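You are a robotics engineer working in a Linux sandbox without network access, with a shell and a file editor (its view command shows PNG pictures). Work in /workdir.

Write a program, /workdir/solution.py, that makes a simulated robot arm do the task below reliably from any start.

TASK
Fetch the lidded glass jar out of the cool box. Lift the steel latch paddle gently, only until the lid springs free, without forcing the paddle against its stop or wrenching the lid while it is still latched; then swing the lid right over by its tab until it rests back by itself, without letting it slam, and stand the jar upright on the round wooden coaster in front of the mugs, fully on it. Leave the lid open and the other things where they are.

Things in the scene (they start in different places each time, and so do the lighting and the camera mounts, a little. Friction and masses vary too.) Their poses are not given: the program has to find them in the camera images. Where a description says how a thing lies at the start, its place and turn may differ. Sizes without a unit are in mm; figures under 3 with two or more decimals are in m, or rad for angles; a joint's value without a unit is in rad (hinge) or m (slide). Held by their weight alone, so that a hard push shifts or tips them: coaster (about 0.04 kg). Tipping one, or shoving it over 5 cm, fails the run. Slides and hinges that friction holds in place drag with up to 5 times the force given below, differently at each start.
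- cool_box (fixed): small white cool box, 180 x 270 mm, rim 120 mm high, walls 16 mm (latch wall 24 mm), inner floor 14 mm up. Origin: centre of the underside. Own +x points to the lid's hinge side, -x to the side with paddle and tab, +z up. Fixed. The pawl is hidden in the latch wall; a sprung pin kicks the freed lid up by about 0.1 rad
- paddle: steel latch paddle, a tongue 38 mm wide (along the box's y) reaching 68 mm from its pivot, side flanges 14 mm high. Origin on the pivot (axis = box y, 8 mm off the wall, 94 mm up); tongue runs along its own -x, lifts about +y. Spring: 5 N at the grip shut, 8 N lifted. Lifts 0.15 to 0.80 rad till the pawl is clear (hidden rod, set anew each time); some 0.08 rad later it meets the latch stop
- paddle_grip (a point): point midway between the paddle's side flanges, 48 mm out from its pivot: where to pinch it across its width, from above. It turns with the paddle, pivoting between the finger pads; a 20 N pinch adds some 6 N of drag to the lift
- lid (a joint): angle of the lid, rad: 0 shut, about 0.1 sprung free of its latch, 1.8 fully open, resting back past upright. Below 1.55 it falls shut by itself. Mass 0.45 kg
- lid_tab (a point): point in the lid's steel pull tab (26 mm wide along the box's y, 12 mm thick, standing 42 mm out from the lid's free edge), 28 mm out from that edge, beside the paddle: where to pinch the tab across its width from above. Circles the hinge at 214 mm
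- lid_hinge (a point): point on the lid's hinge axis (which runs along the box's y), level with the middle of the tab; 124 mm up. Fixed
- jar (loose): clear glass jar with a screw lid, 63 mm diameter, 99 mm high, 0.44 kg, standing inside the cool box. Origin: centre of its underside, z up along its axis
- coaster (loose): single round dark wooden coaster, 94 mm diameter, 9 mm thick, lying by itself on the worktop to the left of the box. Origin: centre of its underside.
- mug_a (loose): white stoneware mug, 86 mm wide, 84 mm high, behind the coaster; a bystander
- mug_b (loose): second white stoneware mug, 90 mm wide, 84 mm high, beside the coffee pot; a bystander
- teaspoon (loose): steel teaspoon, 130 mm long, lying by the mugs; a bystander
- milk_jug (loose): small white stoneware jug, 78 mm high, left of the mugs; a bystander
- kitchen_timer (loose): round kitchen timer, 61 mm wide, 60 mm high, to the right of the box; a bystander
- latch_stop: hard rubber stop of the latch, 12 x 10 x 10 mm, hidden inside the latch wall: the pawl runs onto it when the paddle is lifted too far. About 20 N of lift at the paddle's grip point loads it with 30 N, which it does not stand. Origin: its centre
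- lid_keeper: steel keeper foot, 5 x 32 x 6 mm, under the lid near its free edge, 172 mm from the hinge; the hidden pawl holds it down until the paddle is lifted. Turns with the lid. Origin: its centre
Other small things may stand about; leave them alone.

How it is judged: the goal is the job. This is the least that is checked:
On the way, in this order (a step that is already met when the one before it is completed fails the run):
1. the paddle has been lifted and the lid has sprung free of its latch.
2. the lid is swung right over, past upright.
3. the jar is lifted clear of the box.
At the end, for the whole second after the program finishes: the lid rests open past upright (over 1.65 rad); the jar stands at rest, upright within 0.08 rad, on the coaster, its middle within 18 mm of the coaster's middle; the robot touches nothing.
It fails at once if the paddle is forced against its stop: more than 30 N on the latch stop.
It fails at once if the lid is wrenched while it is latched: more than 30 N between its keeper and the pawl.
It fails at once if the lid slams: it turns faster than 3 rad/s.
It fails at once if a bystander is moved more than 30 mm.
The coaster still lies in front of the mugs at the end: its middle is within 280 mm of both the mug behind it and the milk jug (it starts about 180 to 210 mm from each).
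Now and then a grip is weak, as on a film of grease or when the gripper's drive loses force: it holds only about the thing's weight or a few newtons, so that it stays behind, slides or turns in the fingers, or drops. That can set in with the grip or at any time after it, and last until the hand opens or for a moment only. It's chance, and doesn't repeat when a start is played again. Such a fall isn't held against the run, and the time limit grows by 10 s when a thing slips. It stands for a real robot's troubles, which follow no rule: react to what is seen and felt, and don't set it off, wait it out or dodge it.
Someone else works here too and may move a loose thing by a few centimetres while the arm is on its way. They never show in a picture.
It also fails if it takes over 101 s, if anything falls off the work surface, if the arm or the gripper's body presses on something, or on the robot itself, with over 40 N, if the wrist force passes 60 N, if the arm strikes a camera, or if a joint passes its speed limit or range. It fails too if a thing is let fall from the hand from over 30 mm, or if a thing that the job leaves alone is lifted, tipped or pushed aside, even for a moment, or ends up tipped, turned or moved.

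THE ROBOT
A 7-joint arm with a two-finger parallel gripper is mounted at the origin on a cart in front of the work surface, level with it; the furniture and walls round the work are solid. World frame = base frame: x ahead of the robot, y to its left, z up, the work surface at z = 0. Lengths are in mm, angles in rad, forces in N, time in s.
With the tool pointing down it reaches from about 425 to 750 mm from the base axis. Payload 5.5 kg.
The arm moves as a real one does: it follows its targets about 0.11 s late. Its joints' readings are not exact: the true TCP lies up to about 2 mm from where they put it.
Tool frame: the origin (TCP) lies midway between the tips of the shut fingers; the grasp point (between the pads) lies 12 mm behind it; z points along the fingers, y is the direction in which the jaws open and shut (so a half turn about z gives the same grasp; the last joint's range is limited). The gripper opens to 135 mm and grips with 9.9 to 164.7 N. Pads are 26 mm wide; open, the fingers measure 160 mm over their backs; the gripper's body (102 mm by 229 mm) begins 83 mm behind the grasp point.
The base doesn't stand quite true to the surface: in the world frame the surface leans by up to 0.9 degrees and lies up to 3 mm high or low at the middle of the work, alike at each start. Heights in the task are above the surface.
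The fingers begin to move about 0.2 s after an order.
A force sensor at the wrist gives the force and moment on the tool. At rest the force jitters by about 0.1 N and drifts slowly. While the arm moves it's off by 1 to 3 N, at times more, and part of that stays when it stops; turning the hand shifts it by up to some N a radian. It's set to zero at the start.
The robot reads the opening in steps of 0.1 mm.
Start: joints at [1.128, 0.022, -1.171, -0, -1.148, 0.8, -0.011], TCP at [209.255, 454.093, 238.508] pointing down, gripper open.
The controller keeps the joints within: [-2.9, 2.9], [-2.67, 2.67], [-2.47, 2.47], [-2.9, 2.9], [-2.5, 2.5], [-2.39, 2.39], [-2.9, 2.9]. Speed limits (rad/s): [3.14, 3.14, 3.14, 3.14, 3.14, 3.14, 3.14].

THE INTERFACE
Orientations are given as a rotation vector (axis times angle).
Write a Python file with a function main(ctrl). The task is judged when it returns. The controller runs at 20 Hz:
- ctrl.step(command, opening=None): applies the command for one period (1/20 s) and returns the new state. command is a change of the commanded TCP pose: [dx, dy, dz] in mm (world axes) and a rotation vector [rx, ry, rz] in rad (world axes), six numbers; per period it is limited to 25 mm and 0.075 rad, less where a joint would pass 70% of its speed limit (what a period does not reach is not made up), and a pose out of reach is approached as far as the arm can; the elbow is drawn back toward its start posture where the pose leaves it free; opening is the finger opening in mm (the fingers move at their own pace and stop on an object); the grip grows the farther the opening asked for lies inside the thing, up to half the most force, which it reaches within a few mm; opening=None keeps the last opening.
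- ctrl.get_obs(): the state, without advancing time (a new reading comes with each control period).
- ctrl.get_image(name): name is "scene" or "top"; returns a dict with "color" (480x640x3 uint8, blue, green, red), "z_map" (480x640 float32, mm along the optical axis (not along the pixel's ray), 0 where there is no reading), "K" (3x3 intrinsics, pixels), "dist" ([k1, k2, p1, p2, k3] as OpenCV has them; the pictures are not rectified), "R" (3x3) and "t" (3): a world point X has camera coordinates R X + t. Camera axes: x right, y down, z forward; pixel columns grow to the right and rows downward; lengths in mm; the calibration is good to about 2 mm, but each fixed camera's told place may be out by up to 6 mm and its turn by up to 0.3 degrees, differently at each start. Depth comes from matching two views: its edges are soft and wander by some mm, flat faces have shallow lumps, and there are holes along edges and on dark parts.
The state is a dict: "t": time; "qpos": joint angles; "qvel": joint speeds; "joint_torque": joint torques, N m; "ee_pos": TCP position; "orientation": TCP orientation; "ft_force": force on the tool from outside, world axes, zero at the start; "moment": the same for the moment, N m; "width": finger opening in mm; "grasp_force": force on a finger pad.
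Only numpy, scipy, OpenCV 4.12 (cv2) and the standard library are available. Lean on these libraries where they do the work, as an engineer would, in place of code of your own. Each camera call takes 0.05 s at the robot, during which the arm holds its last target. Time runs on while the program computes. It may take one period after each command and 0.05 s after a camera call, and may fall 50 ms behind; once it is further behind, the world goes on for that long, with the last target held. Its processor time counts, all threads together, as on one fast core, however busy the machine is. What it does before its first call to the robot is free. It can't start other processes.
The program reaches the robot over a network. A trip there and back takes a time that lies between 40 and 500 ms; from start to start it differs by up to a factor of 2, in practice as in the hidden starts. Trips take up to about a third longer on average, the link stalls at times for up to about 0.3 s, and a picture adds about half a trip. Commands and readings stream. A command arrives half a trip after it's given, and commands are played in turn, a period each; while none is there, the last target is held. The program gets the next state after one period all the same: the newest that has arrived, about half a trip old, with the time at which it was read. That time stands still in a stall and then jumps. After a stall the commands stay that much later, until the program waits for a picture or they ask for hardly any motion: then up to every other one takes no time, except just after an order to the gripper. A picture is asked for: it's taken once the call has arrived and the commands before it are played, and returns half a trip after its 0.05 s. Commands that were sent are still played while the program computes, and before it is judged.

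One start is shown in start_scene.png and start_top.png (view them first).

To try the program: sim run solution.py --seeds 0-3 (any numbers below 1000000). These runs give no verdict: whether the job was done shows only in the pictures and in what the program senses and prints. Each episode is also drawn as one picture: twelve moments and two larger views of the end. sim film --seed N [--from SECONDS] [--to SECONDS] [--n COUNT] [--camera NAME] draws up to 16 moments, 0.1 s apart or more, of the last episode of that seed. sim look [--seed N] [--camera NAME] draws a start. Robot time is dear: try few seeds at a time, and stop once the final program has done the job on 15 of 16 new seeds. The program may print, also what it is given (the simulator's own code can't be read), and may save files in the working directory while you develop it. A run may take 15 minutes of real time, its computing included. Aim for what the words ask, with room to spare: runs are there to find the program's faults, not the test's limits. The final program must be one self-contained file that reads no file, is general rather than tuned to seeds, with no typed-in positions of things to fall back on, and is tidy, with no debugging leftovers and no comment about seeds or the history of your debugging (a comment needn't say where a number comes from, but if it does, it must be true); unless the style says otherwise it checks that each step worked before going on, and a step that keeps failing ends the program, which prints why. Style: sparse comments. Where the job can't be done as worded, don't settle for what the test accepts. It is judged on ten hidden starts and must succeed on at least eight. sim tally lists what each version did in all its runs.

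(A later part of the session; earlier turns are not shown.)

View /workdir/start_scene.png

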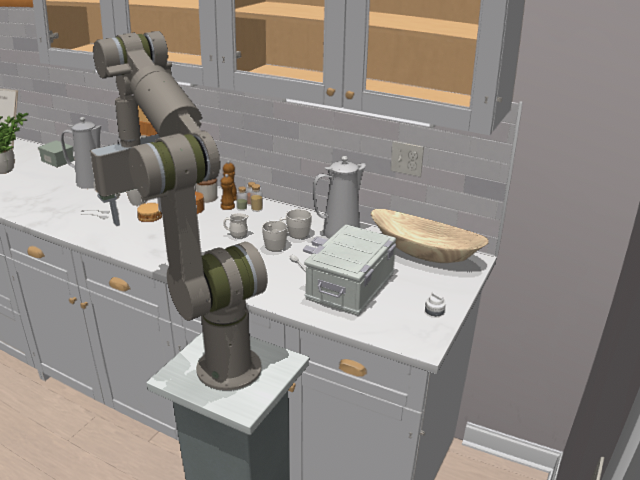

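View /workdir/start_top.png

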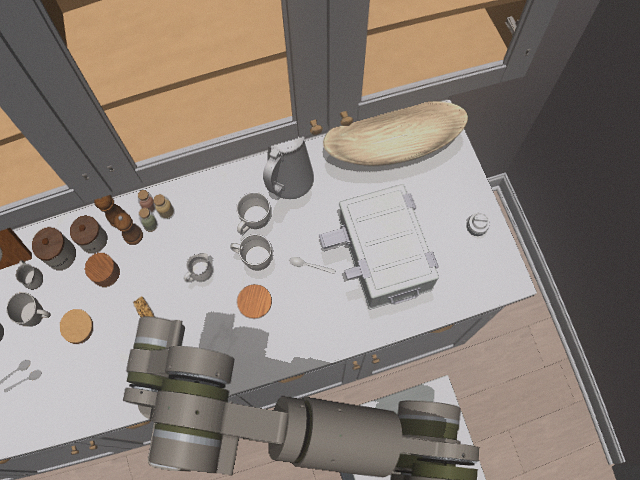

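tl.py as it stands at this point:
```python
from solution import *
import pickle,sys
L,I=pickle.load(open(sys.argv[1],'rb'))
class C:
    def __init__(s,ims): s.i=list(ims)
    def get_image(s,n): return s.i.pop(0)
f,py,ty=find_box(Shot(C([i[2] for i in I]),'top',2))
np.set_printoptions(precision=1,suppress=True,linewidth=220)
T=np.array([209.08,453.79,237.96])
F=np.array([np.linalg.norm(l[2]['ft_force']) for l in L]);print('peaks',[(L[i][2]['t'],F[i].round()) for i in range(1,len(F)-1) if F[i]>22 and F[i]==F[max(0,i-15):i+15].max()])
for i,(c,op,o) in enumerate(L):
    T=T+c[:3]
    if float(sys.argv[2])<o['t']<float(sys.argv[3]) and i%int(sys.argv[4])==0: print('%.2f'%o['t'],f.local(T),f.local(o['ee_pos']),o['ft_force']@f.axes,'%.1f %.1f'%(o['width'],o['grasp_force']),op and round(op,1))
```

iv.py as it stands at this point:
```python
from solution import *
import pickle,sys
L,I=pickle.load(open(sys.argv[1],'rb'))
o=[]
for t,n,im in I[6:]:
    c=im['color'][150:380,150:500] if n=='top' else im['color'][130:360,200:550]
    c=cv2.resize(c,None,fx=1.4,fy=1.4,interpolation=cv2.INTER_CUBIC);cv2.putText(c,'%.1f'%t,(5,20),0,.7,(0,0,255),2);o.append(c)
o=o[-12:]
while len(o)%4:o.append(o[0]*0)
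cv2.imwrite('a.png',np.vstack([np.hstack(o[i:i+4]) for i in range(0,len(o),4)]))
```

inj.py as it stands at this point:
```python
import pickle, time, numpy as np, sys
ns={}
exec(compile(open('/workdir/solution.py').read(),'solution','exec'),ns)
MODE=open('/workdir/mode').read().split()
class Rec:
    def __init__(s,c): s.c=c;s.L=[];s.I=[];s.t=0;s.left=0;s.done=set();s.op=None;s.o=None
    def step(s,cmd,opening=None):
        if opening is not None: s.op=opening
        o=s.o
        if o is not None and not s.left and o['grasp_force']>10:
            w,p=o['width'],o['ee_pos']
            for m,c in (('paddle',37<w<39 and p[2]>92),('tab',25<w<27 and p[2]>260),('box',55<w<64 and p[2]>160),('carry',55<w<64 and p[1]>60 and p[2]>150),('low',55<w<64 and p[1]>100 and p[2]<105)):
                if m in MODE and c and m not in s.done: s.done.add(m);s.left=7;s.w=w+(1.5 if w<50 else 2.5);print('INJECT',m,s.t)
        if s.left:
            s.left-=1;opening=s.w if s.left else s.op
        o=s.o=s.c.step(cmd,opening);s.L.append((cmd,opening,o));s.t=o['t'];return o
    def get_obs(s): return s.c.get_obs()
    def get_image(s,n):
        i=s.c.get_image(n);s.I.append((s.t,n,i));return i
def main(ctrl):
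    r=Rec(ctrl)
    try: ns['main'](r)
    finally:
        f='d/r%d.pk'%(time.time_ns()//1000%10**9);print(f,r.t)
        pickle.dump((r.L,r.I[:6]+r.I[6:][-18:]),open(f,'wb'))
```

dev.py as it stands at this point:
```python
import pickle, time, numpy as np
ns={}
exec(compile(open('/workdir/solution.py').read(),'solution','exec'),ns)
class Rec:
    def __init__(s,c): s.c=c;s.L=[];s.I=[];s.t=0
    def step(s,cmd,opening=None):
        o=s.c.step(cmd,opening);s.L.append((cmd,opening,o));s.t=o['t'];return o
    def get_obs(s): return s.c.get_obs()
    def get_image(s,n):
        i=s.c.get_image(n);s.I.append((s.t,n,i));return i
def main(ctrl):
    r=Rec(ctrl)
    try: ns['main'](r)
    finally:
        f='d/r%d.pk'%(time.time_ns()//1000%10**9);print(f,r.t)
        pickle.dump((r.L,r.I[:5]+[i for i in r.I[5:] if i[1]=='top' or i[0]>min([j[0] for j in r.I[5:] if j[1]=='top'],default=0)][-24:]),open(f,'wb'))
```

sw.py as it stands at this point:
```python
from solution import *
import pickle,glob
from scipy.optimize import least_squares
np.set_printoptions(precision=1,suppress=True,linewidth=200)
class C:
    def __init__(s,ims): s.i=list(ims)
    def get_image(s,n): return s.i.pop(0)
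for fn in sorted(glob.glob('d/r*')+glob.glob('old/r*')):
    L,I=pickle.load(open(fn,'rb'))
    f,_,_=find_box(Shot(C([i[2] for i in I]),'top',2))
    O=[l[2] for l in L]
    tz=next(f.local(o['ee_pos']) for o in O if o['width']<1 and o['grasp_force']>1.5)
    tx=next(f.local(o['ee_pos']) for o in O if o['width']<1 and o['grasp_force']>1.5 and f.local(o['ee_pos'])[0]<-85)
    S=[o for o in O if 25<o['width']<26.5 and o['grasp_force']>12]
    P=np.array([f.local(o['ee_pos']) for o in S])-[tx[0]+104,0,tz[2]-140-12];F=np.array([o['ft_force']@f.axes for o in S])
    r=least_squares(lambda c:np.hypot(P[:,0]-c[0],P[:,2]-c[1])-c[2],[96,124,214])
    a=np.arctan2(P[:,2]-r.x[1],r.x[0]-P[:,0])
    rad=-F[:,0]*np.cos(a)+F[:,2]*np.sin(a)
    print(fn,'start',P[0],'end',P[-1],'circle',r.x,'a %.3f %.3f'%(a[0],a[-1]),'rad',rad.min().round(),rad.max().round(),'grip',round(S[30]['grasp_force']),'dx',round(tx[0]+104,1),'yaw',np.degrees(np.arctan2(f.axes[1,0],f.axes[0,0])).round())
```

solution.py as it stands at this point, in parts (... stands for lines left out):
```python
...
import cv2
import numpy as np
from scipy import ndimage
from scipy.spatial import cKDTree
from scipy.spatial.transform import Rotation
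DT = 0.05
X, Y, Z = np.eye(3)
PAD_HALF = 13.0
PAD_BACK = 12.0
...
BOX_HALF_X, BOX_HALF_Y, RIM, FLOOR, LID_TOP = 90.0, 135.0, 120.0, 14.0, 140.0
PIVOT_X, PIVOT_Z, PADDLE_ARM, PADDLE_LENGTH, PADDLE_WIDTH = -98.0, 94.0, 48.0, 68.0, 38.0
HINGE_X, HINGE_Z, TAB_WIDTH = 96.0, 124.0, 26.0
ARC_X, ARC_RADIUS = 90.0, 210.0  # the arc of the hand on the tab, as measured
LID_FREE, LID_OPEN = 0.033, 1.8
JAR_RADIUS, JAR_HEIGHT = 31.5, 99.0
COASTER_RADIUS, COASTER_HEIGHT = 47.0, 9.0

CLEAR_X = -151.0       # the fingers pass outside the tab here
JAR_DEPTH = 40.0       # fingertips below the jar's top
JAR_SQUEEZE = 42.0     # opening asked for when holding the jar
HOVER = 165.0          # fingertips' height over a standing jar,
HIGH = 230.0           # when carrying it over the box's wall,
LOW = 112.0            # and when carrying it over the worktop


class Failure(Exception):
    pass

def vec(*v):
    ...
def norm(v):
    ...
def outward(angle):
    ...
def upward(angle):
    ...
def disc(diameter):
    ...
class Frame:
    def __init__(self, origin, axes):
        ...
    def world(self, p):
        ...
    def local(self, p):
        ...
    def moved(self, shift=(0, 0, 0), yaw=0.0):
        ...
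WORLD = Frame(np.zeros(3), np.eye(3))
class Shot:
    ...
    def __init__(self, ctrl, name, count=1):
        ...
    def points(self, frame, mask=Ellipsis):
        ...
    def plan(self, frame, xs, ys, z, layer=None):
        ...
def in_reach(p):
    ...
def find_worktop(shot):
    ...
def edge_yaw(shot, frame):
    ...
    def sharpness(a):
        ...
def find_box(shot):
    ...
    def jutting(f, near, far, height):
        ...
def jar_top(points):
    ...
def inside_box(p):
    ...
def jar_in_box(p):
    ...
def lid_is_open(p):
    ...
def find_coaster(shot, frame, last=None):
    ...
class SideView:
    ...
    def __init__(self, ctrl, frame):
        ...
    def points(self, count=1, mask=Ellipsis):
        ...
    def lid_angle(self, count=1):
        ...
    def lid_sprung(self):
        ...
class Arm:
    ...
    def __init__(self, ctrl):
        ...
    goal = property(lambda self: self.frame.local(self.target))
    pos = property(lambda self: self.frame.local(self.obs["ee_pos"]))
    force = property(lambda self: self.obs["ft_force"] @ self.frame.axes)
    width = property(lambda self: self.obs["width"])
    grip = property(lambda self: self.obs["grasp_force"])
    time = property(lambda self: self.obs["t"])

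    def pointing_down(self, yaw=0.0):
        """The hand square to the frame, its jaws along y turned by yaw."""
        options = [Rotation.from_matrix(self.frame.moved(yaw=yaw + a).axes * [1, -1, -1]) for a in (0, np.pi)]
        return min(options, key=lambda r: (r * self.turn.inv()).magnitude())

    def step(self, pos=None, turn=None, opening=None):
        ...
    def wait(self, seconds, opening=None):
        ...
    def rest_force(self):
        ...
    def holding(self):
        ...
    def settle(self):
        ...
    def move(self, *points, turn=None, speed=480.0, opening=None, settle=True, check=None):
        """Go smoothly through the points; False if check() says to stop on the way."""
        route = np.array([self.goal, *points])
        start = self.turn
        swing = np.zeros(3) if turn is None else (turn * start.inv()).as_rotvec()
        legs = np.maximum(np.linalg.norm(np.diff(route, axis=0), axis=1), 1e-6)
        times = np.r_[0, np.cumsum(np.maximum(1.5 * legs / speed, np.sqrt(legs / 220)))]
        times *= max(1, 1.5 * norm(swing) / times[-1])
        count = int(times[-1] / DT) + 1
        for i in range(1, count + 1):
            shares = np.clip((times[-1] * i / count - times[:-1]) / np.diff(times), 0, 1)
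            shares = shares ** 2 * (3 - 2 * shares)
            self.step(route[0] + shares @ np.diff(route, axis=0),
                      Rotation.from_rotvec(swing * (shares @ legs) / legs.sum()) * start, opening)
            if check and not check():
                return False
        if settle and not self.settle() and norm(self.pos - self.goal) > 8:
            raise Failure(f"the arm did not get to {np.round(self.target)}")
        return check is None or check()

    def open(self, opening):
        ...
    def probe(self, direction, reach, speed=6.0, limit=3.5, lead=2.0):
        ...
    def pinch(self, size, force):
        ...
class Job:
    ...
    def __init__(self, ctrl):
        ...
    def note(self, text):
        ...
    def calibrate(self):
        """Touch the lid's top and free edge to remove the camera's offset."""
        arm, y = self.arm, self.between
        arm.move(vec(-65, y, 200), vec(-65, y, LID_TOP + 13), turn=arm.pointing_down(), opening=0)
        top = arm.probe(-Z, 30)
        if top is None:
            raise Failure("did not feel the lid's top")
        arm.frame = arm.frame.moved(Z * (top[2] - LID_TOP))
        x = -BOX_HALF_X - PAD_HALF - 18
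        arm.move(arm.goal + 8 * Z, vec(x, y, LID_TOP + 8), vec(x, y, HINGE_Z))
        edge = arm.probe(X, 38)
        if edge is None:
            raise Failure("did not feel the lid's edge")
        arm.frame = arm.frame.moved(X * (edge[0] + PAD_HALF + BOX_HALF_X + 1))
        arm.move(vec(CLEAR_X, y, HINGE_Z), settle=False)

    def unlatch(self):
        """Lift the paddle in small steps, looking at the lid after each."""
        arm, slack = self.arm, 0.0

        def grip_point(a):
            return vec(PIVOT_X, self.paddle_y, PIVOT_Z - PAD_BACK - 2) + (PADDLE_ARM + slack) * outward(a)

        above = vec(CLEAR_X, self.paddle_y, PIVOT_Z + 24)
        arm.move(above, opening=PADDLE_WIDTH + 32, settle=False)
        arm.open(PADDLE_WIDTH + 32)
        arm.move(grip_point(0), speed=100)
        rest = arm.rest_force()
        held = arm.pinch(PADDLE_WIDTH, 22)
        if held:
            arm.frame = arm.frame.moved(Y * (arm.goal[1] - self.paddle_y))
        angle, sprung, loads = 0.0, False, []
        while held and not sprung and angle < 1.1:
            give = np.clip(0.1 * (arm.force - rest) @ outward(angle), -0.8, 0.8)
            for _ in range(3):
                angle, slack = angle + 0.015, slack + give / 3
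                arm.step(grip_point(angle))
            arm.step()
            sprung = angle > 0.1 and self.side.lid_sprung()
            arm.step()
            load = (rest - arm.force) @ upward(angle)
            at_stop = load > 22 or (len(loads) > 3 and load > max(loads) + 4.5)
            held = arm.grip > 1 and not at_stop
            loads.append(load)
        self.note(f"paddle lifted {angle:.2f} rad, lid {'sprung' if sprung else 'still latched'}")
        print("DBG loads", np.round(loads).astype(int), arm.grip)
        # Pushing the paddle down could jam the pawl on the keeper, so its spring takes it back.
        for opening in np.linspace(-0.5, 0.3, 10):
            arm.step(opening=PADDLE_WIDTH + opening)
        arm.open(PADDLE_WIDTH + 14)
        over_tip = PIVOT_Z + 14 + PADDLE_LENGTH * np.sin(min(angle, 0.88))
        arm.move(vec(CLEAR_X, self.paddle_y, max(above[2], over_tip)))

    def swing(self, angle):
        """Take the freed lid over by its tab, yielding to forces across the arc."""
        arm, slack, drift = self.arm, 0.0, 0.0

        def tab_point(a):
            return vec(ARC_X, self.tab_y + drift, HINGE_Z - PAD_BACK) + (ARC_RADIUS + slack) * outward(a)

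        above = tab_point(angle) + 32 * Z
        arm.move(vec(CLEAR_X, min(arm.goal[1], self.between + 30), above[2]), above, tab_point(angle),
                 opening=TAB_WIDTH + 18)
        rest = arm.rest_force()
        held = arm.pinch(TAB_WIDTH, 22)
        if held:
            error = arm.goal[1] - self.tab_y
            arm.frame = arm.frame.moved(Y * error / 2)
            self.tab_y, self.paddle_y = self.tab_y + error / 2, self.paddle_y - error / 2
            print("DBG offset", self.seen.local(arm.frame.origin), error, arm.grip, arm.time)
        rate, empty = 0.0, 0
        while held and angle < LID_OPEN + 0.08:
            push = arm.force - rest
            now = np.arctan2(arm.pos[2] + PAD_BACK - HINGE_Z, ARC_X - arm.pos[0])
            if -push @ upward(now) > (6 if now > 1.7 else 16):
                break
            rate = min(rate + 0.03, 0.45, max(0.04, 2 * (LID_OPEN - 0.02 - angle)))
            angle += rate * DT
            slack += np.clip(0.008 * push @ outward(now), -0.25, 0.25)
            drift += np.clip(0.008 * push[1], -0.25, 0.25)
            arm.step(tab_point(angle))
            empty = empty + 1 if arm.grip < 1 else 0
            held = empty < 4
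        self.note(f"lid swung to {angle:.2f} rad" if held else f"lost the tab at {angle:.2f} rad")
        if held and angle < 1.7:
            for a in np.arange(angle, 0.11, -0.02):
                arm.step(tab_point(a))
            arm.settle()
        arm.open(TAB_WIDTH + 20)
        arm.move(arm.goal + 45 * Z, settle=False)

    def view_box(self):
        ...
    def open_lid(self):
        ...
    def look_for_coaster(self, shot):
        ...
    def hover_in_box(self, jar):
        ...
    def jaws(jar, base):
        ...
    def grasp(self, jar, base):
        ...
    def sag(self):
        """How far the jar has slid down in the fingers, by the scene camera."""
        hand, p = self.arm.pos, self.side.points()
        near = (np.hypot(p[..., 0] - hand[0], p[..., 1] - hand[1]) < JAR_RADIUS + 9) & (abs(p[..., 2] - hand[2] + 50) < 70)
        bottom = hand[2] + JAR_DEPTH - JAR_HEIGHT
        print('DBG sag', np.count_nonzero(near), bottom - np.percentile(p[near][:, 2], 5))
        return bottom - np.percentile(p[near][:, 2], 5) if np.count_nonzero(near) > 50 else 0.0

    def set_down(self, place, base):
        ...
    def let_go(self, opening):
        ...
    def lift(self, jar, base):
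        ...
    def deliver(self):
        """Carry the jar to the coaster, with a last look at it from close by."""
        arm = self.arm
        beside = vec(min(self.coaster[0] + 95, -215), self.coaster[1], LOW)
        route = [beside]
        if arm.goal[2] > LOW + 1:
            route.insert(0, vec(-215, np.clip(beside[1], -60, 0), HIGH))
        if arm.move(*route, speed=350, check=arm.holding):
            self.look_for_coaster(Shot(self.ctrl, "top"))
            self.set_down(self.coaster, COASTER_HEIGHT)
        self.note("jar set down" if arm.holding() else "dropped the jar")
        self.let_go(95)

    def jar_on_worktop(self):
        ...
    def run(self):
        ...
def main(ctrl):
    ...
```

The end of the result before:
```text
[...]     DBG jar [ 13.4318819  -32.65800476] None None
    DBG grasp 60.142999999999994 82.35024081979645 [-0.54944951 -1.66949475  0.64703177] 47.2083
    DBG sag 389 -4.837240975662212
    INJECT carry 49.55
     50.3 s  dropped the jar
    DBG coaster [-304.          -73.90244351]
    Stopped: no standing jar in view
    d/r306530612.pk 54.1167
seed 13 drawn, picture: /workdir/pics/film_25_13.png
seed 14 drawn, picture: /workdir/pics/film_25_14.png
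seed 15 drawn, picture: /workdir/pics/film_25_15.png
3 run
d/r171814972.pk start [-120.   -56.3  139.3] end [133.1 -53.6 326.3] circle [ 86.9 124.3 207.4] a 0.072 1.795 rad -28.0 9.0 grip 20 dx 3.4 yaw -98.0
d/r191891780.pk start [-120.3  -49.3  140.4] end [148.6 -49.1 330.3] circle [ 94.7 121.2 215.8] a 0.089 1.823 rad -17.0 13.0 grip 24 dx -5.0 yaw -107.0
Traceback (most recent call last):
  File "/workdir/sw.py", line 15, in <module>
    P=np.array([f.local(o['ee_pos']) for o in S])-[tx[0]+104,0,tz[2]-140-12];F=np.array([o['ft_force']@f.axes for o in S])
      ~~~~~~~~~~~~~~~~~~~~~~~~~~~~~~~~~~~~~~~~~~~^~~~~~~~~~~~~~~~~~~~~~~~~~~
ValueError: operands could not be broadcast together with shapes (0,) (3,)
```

```bash
cd /workdir; python3 tl.py d/r247945708.pk 25 27 2; cat > cab.py <<'E'
from solution import *
import pickle,glob
np.set_printoptions(precision=1,suppress=True,linewidth=200)
class C:
    def __init__(s,ims): s.i=list(ims)
    def get_image(s,n): return s.i.pop(0)
for fn in sorted(glob.glob('d/r*')+glob.glob('old/r*')):
    L,I=pickle.load(open(fn,'rb'))
    sh=Shot(C([i[2] for i in I]),'top',2);f,py,_=find_box(sh)
    p=sh.points(WORLD);m=(p[...,0]>580)&(p[...,0]<700)&(p[...,2]>560)&(p[...,2]<700)&(p[...,1]>-300)&(p[...,1]<200)
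    q=p[m];k=q[q[:,0]<np.median(q[:,0])-14]
    g=f.world(vec(-146,py,0));pp=sh.points(f);pot=pp[(pp[...,2]>170)&(pp[...,2]<300)&(pp[...,0]<-60)&(pp[...,0]>-260)&(pp[...,1]>120)&(pp[...,1]<330)]
    E=np.array([l[2]['ee_pos'] for l in L]);hi=E[E[:,2]>135];
    print(fn,'paddle',g,'face',np.median(q[:,0]).round(),'knob',len(k),np.percentile(k,[3,50,97],axis=0).ravel() if len(k) else 0,'pot y',np.percentile(pot[:,1]-py,3).round() if len(pot) else None,'far',hi[hi[:,0].argmax()])
L,I=pickle.load(open('d/r247945708.pk','rb'));print(L[-1][2]['ee_pos'],L[-1][2]['qpos']*100)
E
python3 cab.py; python3 iv.py d/r285769029.pk; cp a.png b.png; python3 iv.py d/r306530612.pk; python3 -c "
import cv2,numpy as np
cv2.imwrite('a.png',np.vstack([cv2.imread('a.png')[-644:],cv2.imread('b.png')[-644:]]))"
```

View /workdir/pics/film_25_14.png

View /workdir/a.png

```text
peaks []
25.38 [-131.1   58.   110.4] [-133.8   58.3  107.5] [-10.1   6.2 -12.5] 37.9 20.5 37.5
25.48 [-131.1   58.   110.4] [-133.8   58.3  107.4] [-10.2   6.3 -12.5] 37.9 20.5 37.7
25.58 [-131.1   58.   110.4] [-133.8   58.3  107.5] [-10.1   6.2 -12.5] 37.9 20.5 37.9
25.68 [-131.1   58.   110.4] [-133.8   58.3  107.5] [ -9.9   6.  -11.6] 37.9 19.3 38.0
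25.78 [-131.1   58.   110.4] [-133.8   58.3  107.5] [-8.9  4.5 -8.5] 37.9 14.7 38.2
25.88 [-131.1   58.   110.4] [-133.7   58.3  107.5] [-8.2  3.3 -6.8] 38.1 9.2 52.0
25.98 [-131.1   58.   110.4] [-133.7   58.3  107.5] [-6.7  2.6 -5.1] 38.1 4.2 52.0
26.08 [-131.1   58.   110.4] [-132.9   57.9  107.9] [ 0.3  0.4 -0.5] 38.2 0.0 52.0
26.18 [-131.1   58.   110.4] [-132.2   57.2  109.5] [-0.3  0.5 -0.2] 42.6 0.0 52.0
26.28 [-131.1   58.   110.4] [-132.    57.5  110.4] [-0.4  0.5 -0.2] 50.8 0.0 52.0
26.38 [-133.1   58.   115.5] [-131.9   57.6  110.9] [ 0.2  0.6 -0. ] 51.8 0.0 None
26.48 [-137.6   58.   127.1] [-131.9   57.7  111.3] [ 0.2 -0.2 -1.3] 51.9 0.0 None
26.57 [-142.7   58.   140.1] [-131.9   57.2  115.7] [ 1.   0.4 -1.3] 52.1 0.0 None
d/r171814972.pk paddle [546.8  58.4   1.8] face 651.0 knob 109 [624.9 -28.4 564.8 631.1 -11.6 580.8 636.9  52.6 587.6] pot y 223.0 far [549.8 298.4 141.9]
d/r191891780.pk paddle [550.9 -21.2  -1.5] face 646.0 knob 133 [619.7 -30.3 561.7 624.7  34.6 576.5 631.9  52.6 582.5] pot y 190.0 far [564.9 -14.6 156.6]
d/r247945708.pk paddle [596.3  -0.3   3.4] face 653.0 knob 135 [624.7 -20.4 564.4 631.2  -3.1 581.9 638.4  56.6 588.4] pot y 146.0 far [535.1 -23.5 149.2]
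d/r285769029.pk paddle [564.4  40.3   9.1] face 654.0 knob 115 [628.7 -29.7 566.3 634.2  35.  584.4 639.8  51.  591.8] pot y 208.0 far [548.8  50.4 147.6]
d/r306530612.pk paddle [555.3 100.6   2.4] face 653.0 knob 126 [626.9 -23.6 564.4 632.4  37.3 580.9 637.9  54.5 587.5] pot y 191.0 far [561.4 100.9 149.9]
old/r356664046.pk paddle [556.6  44.3  -2.5] face 656.0 knob 115 [627.4 -32.5 565.3 635.2 -16.9 580.3 640.8  48.1 586.9] pot y 167.0 far [545.5  57.  137.3]
old/r360239805.pk paddle [536.2   1.   -1.8] face 646.0 knob 115 [619.3 -29.  562.1 625.3  29.3 576.4 631.8  50.2 583. ] pot y 100.0 far [528.1   8.5 135.5]
old/r365806460.pk paddle [569.8 -27.9   4.9] face 657.0 knob 120 [631.4 -33.1 565.1 636.8 -14.  582.9 642.5  53.5 590.6] pot y 198.0 far [553.  -19.1 136.3]
old/r368494623.pk paddle [549.2 128.    0.3] face 650.0 knob 132 [621.3 -30.7 560.9 628.1 -14.2 577.1 636.1  50.8 583.2] pot y 187.0 far [533.2 136.2 140.3]
old/r669118489.pk paddle [548.   48.6  -2.1] face 649.0 knob 112 [622.4 -25.2 564.4 628.1  40.4 576.  634.1  56.6 582.6] pot y 131.0 far [538.8  48.3 136.1]
old/r790842315.pk paddle [550.8   8.7   3.2] face 659.0 knob 133 [629.7 -24.1 562.1 637.7  37.4 580.7 644.4  54.2 588.6] pot y 202.0 far [ 540.3 -156.5  167.6]
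old/r794068056.pk paddle [550.6  45.5  -0.1] face 656.0 knob 106 [629.1 -24.  563.8 635.6  39.  581.  640.8  54.1 586.3] pot y 229.0 far [531.9  55.6 138.2]
old/r796569211.pk paddle [542.6  16.7  10.8] face 652.0 knob 169 [619.5 -30.5 564.9 629.1  34.5 588.2 637.5  51.7 595.1] pot y 108.0 far [534.3  24.  137.7]
old/r815473912.pk paddle [532.8  79.8  11.7] face 648.0 knob 142 [620.  -32.7 568.1 627.2  27.5 587.2 633.6  49.3 596.3] pot y 240.0 far [523.8  85.8 139.8]
old/r82340625.pk paddle [556.6  44.3  -2.5] face 656.0 knob 115 [627.4 -32.5 565.3 635.2 -16.9 580.3 640.8  48.1 586.9] pot y 167.0 far [546.1  61.9 135.1]
old/r918435503.pk paddle [550.9 -21.2  -1.5] face 646.0 knob 133 [619.7 -30.3 561.7 624.7  34.6 576.5 631.9  52.6 582.5] pot y 190.0 far [558.1 -11.6 141.5]
old/r924505512.pk paddle [541.6  63.4   1.1] face 652.0 knob 111 [626.3 -30.  566.9 631.2 -10.2 579.  637.2  51.7 585.6] pot y 230.0 far [529.   66.2 137.9]
[595.6 -11.9 125.1] [  -2.5   26.7 -115.8   -0.5  -99.7   71.3 -157.4]
```

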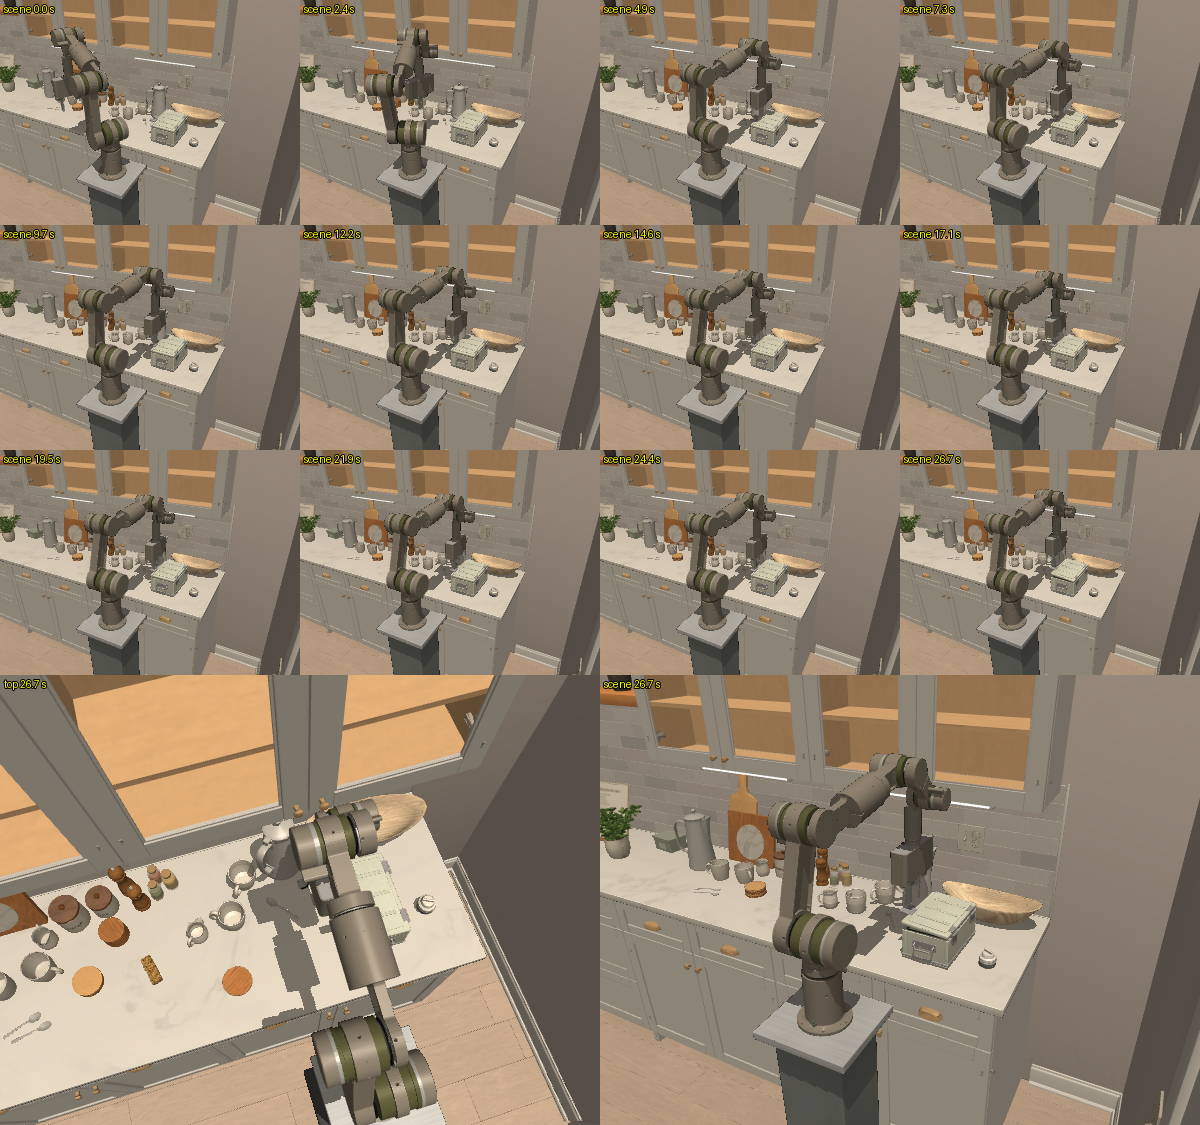

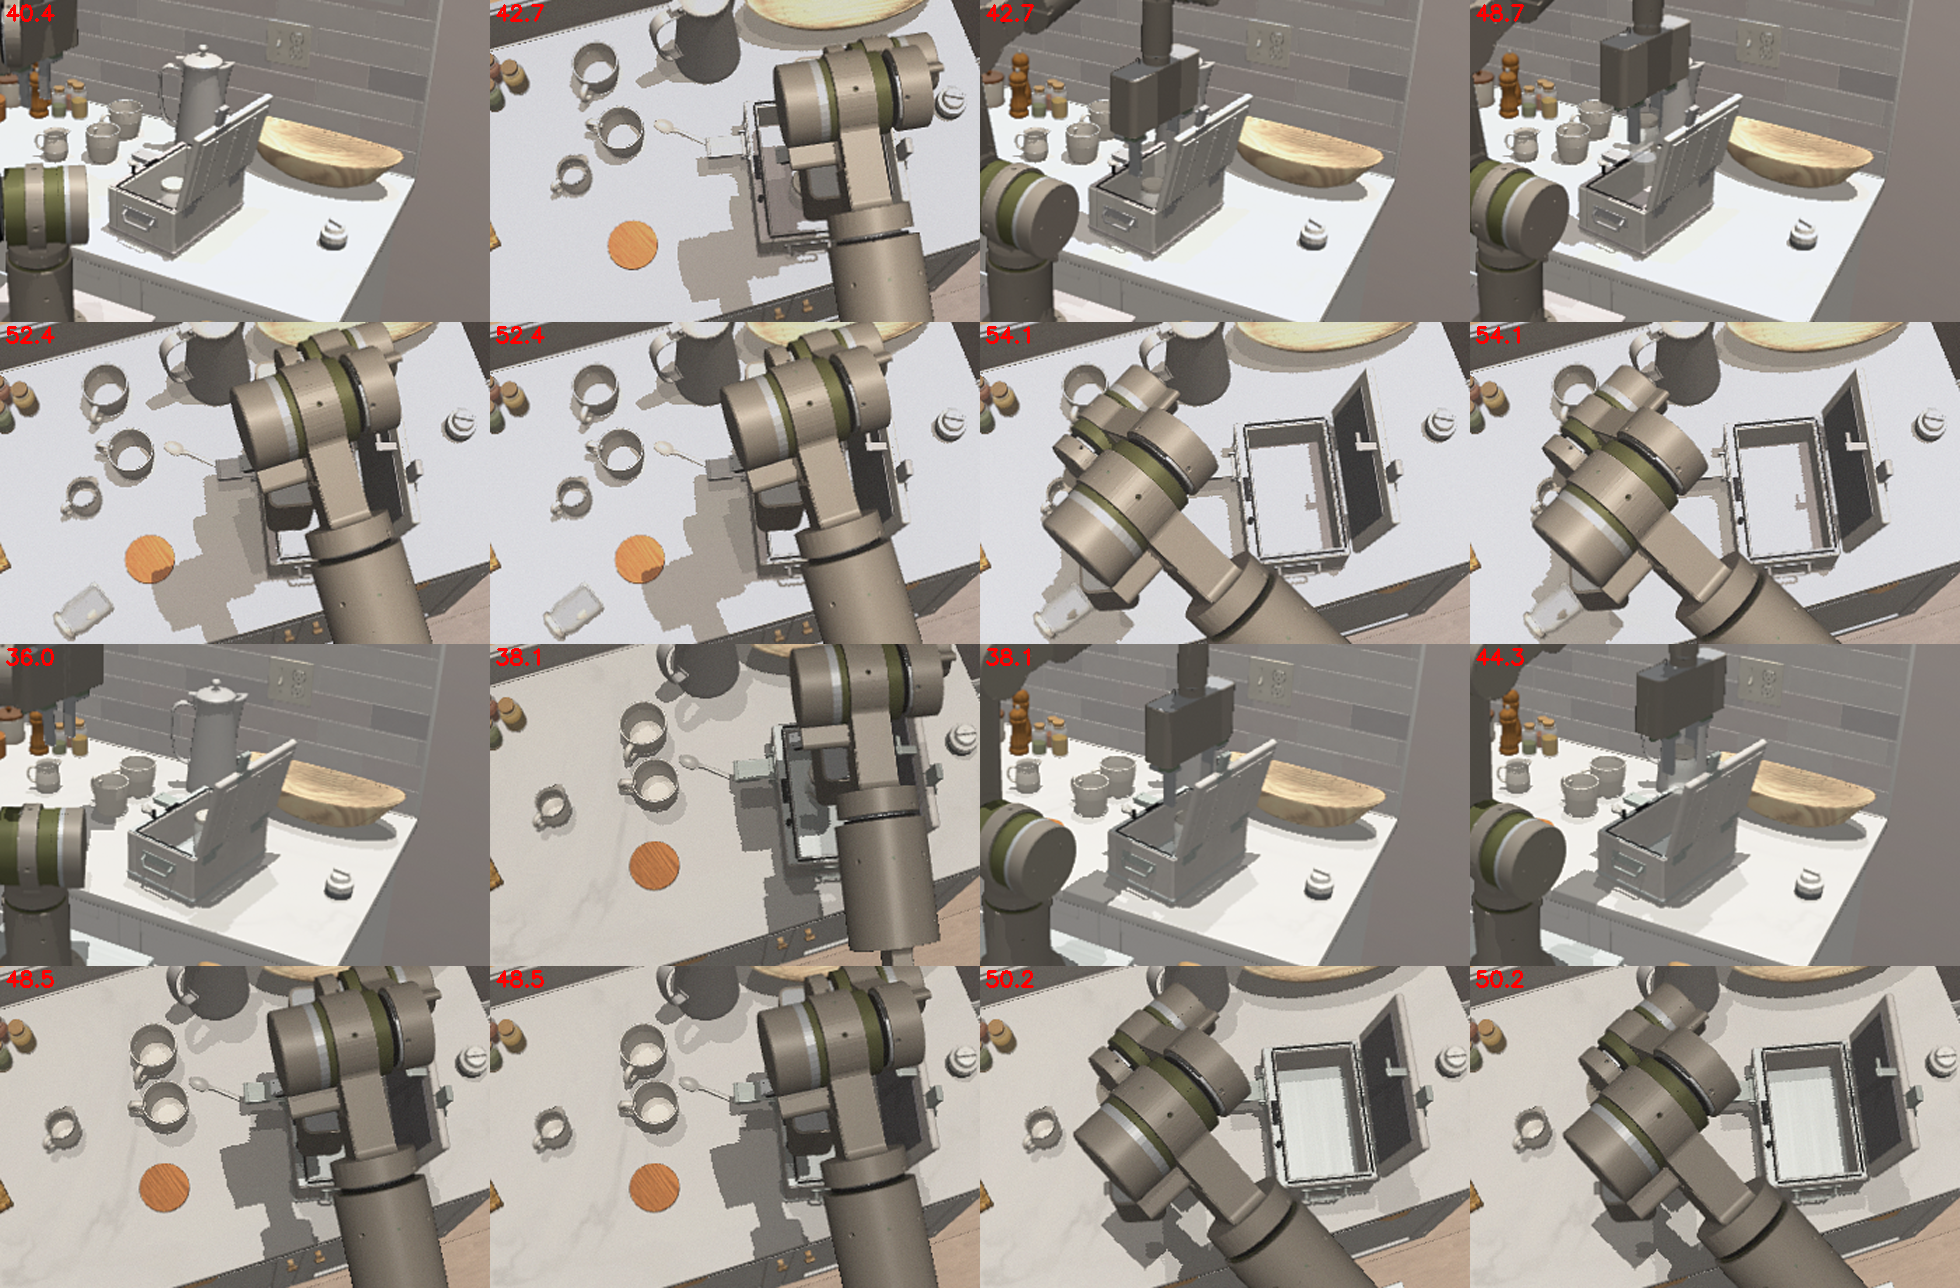

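```bash
cd /workdir; python3 - <<'E'
s=open('solution.py').read()
def rep(a,b):
    global s
    assert s.count(a)==1,a
    s=s.replace(a,b)
def between(a,b,new):
    global s
    i=s.index(a);j=s.index(b,i);s=s[:i]+new+s[j:]
between('    def pointing_down','    def step','''    def pointing_down(self, lean=0.0):
        """The hand square to the frame, jaws along y, with the wrist leaning back toward the robot."""
        options = [Rotation.from_matrix(self.frame.axes * signs) for signs in ([1, -1, -1], [-1, 1, -1])]
        square = min(options, key=lambda r: (r * self.turn.inv()).magnitude())
        axis = self.frame.axes[:, 0]
        return Rotation.from_rotvec(lean * axis * np.sign(np.cross(Z, axis) @ self.target)) * square

''')
rep('''        arm.move(vec(-65, y, 200), vec(-65, y, LID_TOP + 13), turn=arm.pointing_down(), opening=0)
''','''        z = LID_TOP + 13 - arm.frame.origin[2]
        arm.move(vec(-65, y, 200), vec(-65, y, z), turn=arm.pointing_down(), opening=0)
''')
rep('''        arm.move(above, opening=PADDLE_WIDTH + 32, settle=False)
        arm.open(PADDLE_WIDTH + 32)
        arm.move(grip_point(0), speed=100)
''','''        arm.move(above, turn=arm.pointing_down(LEAN), opening=PADDLE_WIDTH + 40, settle=False)
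        arm.open(PADDLE_WIDTH + 40)
        arm.move(grip_point(0), turn=arm.pointing_down(), speed=80)
''')
rep("angle + 0.015, slack","angle + 0.013, slack")
rep("angle > 0.1 and self.side.lid_sprung()","self.side.lid_sprung()")
rep('''        arm.open(PADDLE_WIDTH + 14)
''','''        arm.open(PADDLE_WIDTH + 24)
        arm.move(arm.goal, turn=arm.pointing_down(LEAN), settle=False)
''')
rep("over_tip = PIVOT_Z + 14","over_tip = PIVOT_Z + 20")
rep("opening=TAB_WIDTH + 18)","turn=arm.pointing_down(), opening=TAB_WIDTH + 26)")
rep('''        arm.move(vec(CLEAR_X, min(arm.goal[1], self.between + 30), above[2]), above, tab_point(angle),
                 turn=arm.pointing_down(), opening=TAB_WIDTH + 26)
''','''        arm.move(vec(CLEAR_X, min(arm.goal[1], self.between + 15), above[2]), settle=False)
        arm.move(above, turn=arm.pointing_down(), opening=TAB_WIDTH + 26)
        arm.move(tab_point(angle), speed=100)
''')
rep("times *= max(1, 1.5 * norm(swing) / times[-1])","times *= max(1, max(1.5 * norm(swing), np.sqrt(2 * norm(swing))) / times[-1])")
rep("CLEAR_X = -151.0 ","LEAN = 0.14            # keeps the wrist clear of the wall cupboards when the paddle is far out\nCLEAR_X = -151.0 ")
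rep('''            route.insert(0, vec(-215, np.clip(beside[1], -60, 0), HIGH))
''','''            route.insert(0, vec(-215, np.interp(-215, [self.coaster[0], arm.goal[0]], [self.coaster[1], arm.goal[1]]), HIGH))
''')
rep("& (abs(p[..., 2] - hand[2] + 50) < 70)","\n        near &= (p[..., 2] > RIM + 12) & (p[..., 2] < hand[2] + 20)")
s=s.replace("near = (np.hypot(p[..., 0] - hand[0], p[..., 1] - hand[1]) < JAR_RADIUS + 9) \n","near = np.hypot(p[..., 0] - hand[0], p[..., 1] - hand[1]) < JAR_RADIUS + 9\n")
rep("HIGH = 230.0","HIGH = 222.0")
open('solution.py','w').write(s)
E
python3 - <<'E'
import sys;sys.path.insert(0,'/workdir')
from solution import *
class C:
    def get_obs(s): return dict(ee_pos=np.array([500,0,200.]),orientation=np.array([1.693,-2.645,0]))
a=Arm(C());a.frame=WORLD.moved(yaw=-1.7);print(-a.pointing_down(.14).as_matrix()[:,2])
E
mv d/r* old/; echo low > mode; sim run inj.py --seeds 14; echo box > mode; sim run inj.py --seeds 0; sim run dev.py --seeds 16-19; for f in d/r*; do python3 tl.py $f 0 0 1; done; python3 sw.py 2>&1| grep ^d/
```

```text
[-0.13838     0.01797936  0.990216  ]
seed 14: ran (61.59 s, 0.06 s of it while the program computed)
  peaks (forces smoothed over 0.04 s; joint_speed as a share of its limit): {'wrist_N': 22.94, 'joint_speed': 0.45}
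  printed:
    DBG lid 0.076 1
     26.1 s  paddle lifted 0.70 rad, lid sprung
    DBG loads [11 12 13 13 14 14 13 14 14 15 14 14 14 15 15 14 14 14] 20.184419453144073
    DBG lid 0.075 3
    DBG offset [ 4.25801813  1.75813117 -2.35975572] 0.16888441372090313 18.08109015226364 34.2083
     40.1 s  lid swung to 1.80 rad
    DBG coaster [-460.         -111.01040649]
    DBG jar [11.73596191  1.51683104] [ 8.76956463 15.89920902] [ 9.61985302 13.87308407]
    DBG grasp 60.828 67.34094113402534 [ 0.0102519  -0.55681929  0.88272818] 49.85
    DBG sag 427 0.11013078545965982
    DBG coaster [-460.         -111.01040649]
    INJECT low 56.0083
    DBG down 33.11092143435485 [ 1.0008928  -3.39541695 20.4161673 ] 55.485 82.36732542514801 57.0083
     57.0 s  jar set down
    DBG coaster [-460.         -111.27397838]
     59.9 s  the jar stands 7 mm from the coaster's middle
    DBG [ 5.57385254 -3.91794667]
    d/r520392740.pk 59.8583
seed 14 drawn, picture: /workdir/pics/film_26_14.png
1 run
seed 0: ran (62.29 s, 0.12 s of it while the program computed)
  peaks (forces smoothed over 0.04 s; joint_speed as a share of its limit): {'wrist_N': 24.65, 'joint_speed': 0.4}
  printed:
    DBG lid 0.067 1
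     30.4 s  paddle lifted 0.90 rad, lid sprung
    DBG loads [ 7  9 15 14 14 15 12 14 14 15 14 15 15 14 14 14 14 14 14 15 15 15 15] 21.08197420835495
    DBG lid 0.071 3
    DBG offset [-0.37435517 -3.88455581 -4.50014792] 1.4405131417118398 19.374983310699463 38.7
     44.8 s  lid swung to 1.81 rad
    DBG coaster [-507.88694251 -197.28650832]
    DBG jar [17.38132477 30.37321854] None None
    DBG grasp 60.28 82.42060856151511 [ 0.12325989 -1.92371413  0.72032192] 55.1
    INJECT box 55.9917
    DBG sag 63 -43.6688501378062
     56.9 s  dropped the jar
    DBG coaster [-507.88694251 -197.28650832]
    Stopped: no standing jar in view
    d/r635577384.pk 60.4917
seed 0 drawn, picture: /workdir/pics/film_27_0.png
1 run
seed 16: ran (69.66 s, 0.07 s of it while the program computed)
  peaks (forces smoothed over 0.04 s; joint_speed as a share of its limit): {'wrist_N': 19.91, 'joint_speed': 0.48}; upsets: ['coaster was moved 20 mm at 1.9 s']
  printed:
    DBG lid 0.031 1
    DBG lid 0.082 3
     20.9 s  paddle lifted 0.39 rad, lid sprung
    DBG loads [14 15 16 16 16 16 17 16 16 15] 23.37525576353073
    DBG lid 0.084 3
    DBG offset [-8.62217873  2.08664468  0.89176432] -1.4890513277325113 18.382937908172607 28.675
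     34.5 s  lid swung to 1.80 rad
    DBG coaster [-374.  -22.]
    DBG jar [  8.29343224 -38.20073318] [ 15.26152706 -33.95266724] [ 15.66696072 -31.68915176]
    DBG grasp 60.28 82.19081648742076 [-0.63972894  1.53886378 -2.52333562] 44.4417
     45.1 s  the jar slips; standing it back
    DBG jar [ 10.23927784 -39.04175949] [ 10.07689381 -30.41090584] [ 13.53803825 -34.76792145]
    DBG grasp 59.869 82.35186409190646 [-0.1784808   0.90718465  0.92797964] 54.8667
    DBG sag 357 1.332034095140898
    DBG coaster [-374.  -22.]
    DBG down 1.1720462564516367 [ 0.72818769 -0.631908   13.32326344] 59.869 82.35328007081989 65.025
     65.0 s  jar set down
    DBG coaster [-374.          -22.32798398]
     67.8 s  the jar stands 6 mm from the coaster's middle
    DBG [ 6.00222778 -2.26038921]
    d/r789350467.pk 67.8167
seed 17: ran (61.3 s, 0.08 s of it while the program computed)
  peaks (forces smoothed over 0.04 s; joint_speed as a share of its limit): {'wrist_N': 25.23, 'joint_speed': 0.45}
  printed:
    DBG lid 0.072 1
     22.5 s  paddle lifted 0.27 rad, lid sprung
    DBG loads [ 6 14 15 15 16 16 16] 24.343260526657104
    DBG lid 0.074 3
    DBG offset [-0.12552796  3.72545304  2.41587126] -2.496360240160165 18.71216654777527 30.325
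     36.1 s  lid swung to 1.80 rad
    DBG coaster [-395.72816391  -22.80833477]
    DBG jar [ -0.01666987 -13.08926201] [ 4.9000926  -6.95136976] [ 3.64102197 -0.9660787 ]
    DBG grasp 60.828 64.93945992071531 [ 0.02506675 -0.44483541 -1.71517029] 45.9333
    DBG sag 374 -3.617794727085652
    DBG coaster [-395.72816391  -22.80833477]
    DBG down -0.19976828521146217 [ 1.51565539 -3.57839393 12.57207919] 60.553999999999995 82.35003453941317 56.5917
     56.6 s  jar set down
    DBG coaster [-395.72816391  -23.08564123]
     59.5 s  the jar stands 6 mm from the coaster's middle
    DBG [ 0.14073105 -6.35062281]
    d/r746620173.pk 59.5417
seed 18: ran (85.63 s)
  peaks (forces smoothed over 0.04 s; joint_speed as a share of its limit): {'wrist_N': 23.09, 'joint_speed': 0.43}; upsets: ['coaster was moved 35 mm at 7.4 s']
  printed:
    DBG lid 0.019 1
    DBG lid 0.063 3
     30.8 s  paddle lifted 0.86 rad, lid sprung
    DBG loads [14 14 15 16 15 16 15 17 17 17 16 16 16 16 15 17 16 16 17 16 16 16] 22.366690635681152
    DBG lid 0.062 3
    DBG offset [ 4.07461043 -1.61701519  3.67825019] -7.876648217353477 28.3225616812706 38.9333
     45.0 s  lid swung to 1.81 rad
    DBG coaster [-304.38529936    6.        ]
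    DBG jar [19.18632126  3.78598166] None None
    DBG grasp 60.006 81.80931521032107 [ 1.55251245 -1.80654513  2.38990546] 55.1167
    DBG sag 340 -7.537053435275311
    DBG coaster [-304.38529936    6.        ]
    DBG down 14.853779283880257 [ 3.50584779 -4.37587974 12.62033601] 59.869 93.23063334511971 63.9833
     64.0 s  jar set down
    DBG coaster [-304.38529936    5.69861822]
     66.7 s  the jar stands 12 mm from the coaster's middle
    DBG [ 7.86546293 -9.16089754]
    DBG grasp 59.869 76.44658155972138 [ 1.23266278 -1.17361323  2.12773607] 72.55
    DBG coaster [-304.38529936    5.69861822]
    DBG down 0.31980745255994236 [ 2.91632305 -3.56758758 14.94492441] 59.869 82.35046867397614 80.9833
     81.0 s  jar set down
    DBG coaster [-304.38529936    5.69861822]
     83.8 s  the jar stands 6 mm from the coaster's middle
    DBG [ 0.29154936 -5.87972334]
    d/r812325712.pk 83.7917
seed 19: ran (68.66 s, 0.07 s of it while the program computed)
  peaks (forces smoothed over 0.04 s; joint_speed as a share of its limit): {'wrist_N': 25.06, 'joint_speed': 0.4}
  printed:
    DBG lid 0.053 1
    DBG lid 0.069 3
     26.8 s  paddle lifted 0.51 rad, lid sprung
    DBG loads [11 12 12 12 13 13 13 13 13 13 12 13 13] 19.389820396900177
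    DBG lid 0.075 3
    DBG offset [ 6.43690216 -0.10967625 -3.45275191] -2.471355427009648 23.58922004699707 35.8417
     41.8 s  lid swung to 1.81 rad
    DBG coaster [-383.78996856  -98.        ]
    DBG jar [ 3.13235331 14.8067627 ] None None
    DBG grasp 60.690999999999995 82.35000161163043 [-0.44923399 -0.81589782 -1.17729226] 52.0417
    DBG sag 251 6.731502835507172
    DBG coaster [-383.65021001  -98.        ]
    DBG down -1.2524564690777567 [ 1.78479215 -2.70908237 15.43311689] 60.690999999999995 82.35051074938383 63.9583
     64.0 s  jar set down
    DBG coaster [-383.65021001  -98.04231087]
     66.8 s  the jar stands 6 mm from the coaster's middle
    DBG [ 3.98871098 -5.00509819]
    d/r770106973.pk 66.8167
seed 16 drawn, picture: /workdir/pics/film_31_16.png
seed 17 drawn, picture: /workdir/pics/film_31_17.png
seed 18 drawn, picture: /workdir/pics/film_31_18.png
seed 19 drawn, picture: /workdir/pics/film_31_19.png
4 run
peaks [(34.8583, np.float64(24.0))]
peaks [(22.25, np.float64(24.0)), (41.05, np.float64(25.0))]
peaks [(6.725, np.float64(26.0))]
peaks [(6.9333, np.float64(26.0)), (38.8833, np.float64(25.0))]
peaks []
peaks [(39.5833, np.float64(26.0))]
d/r520392740.pk start [-119.5  -57.6  139.9] end [134.3 -57.4 326. ] circle [ 87.8 123.5 207.9] a 0.079 1.797 rad -21.0 9.0 grip 18 dx 4.3 yaw -91.0
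d/r635577384.pk start [-119.9  -62.3  139. ] end [136.2 -59.9 327.6] circle [ 88.5 124.8 208.5] a 0.068 1.802 rad -25.0 13.0 grip 20 dx -0.4 yaw -109.0
d/r746620173.pk start [-120.1  -54.2  140. ] end [134.4 -52.9 326.7] circle [ 88.1 123.2 208.8] a 0.081 1.794 rad -13.0 7.0 grip 17 dx -0.1 yaw -98.0
d/r770106973.pk start [-120.3  -59.9  140.1] end [135.5 -60.3 326.8] circle [ 88.6 122.9 209.5] a 0.082 1.797 rad -25.0 9.0 grip 24 dx 6.4 yaw -104.0
d/r789350467.pk start [-119.6  -55.9  141.9] end [134.1 -53.7 325.6] circle [ 87.3 123.2 207.7] a 0.090 1.798 rad -18.0 8.0 grip 17 dx -8.6 yaw -89.0
d/r812325712.pk start [-120.4  -58.9  137.5] end [137.1 -57.  328.5] circle [ 89.  124.5 209.7] a 0.062 1.802 rad -24.0 10.0 grip 27 dx 4.1 yaw -97.0
```

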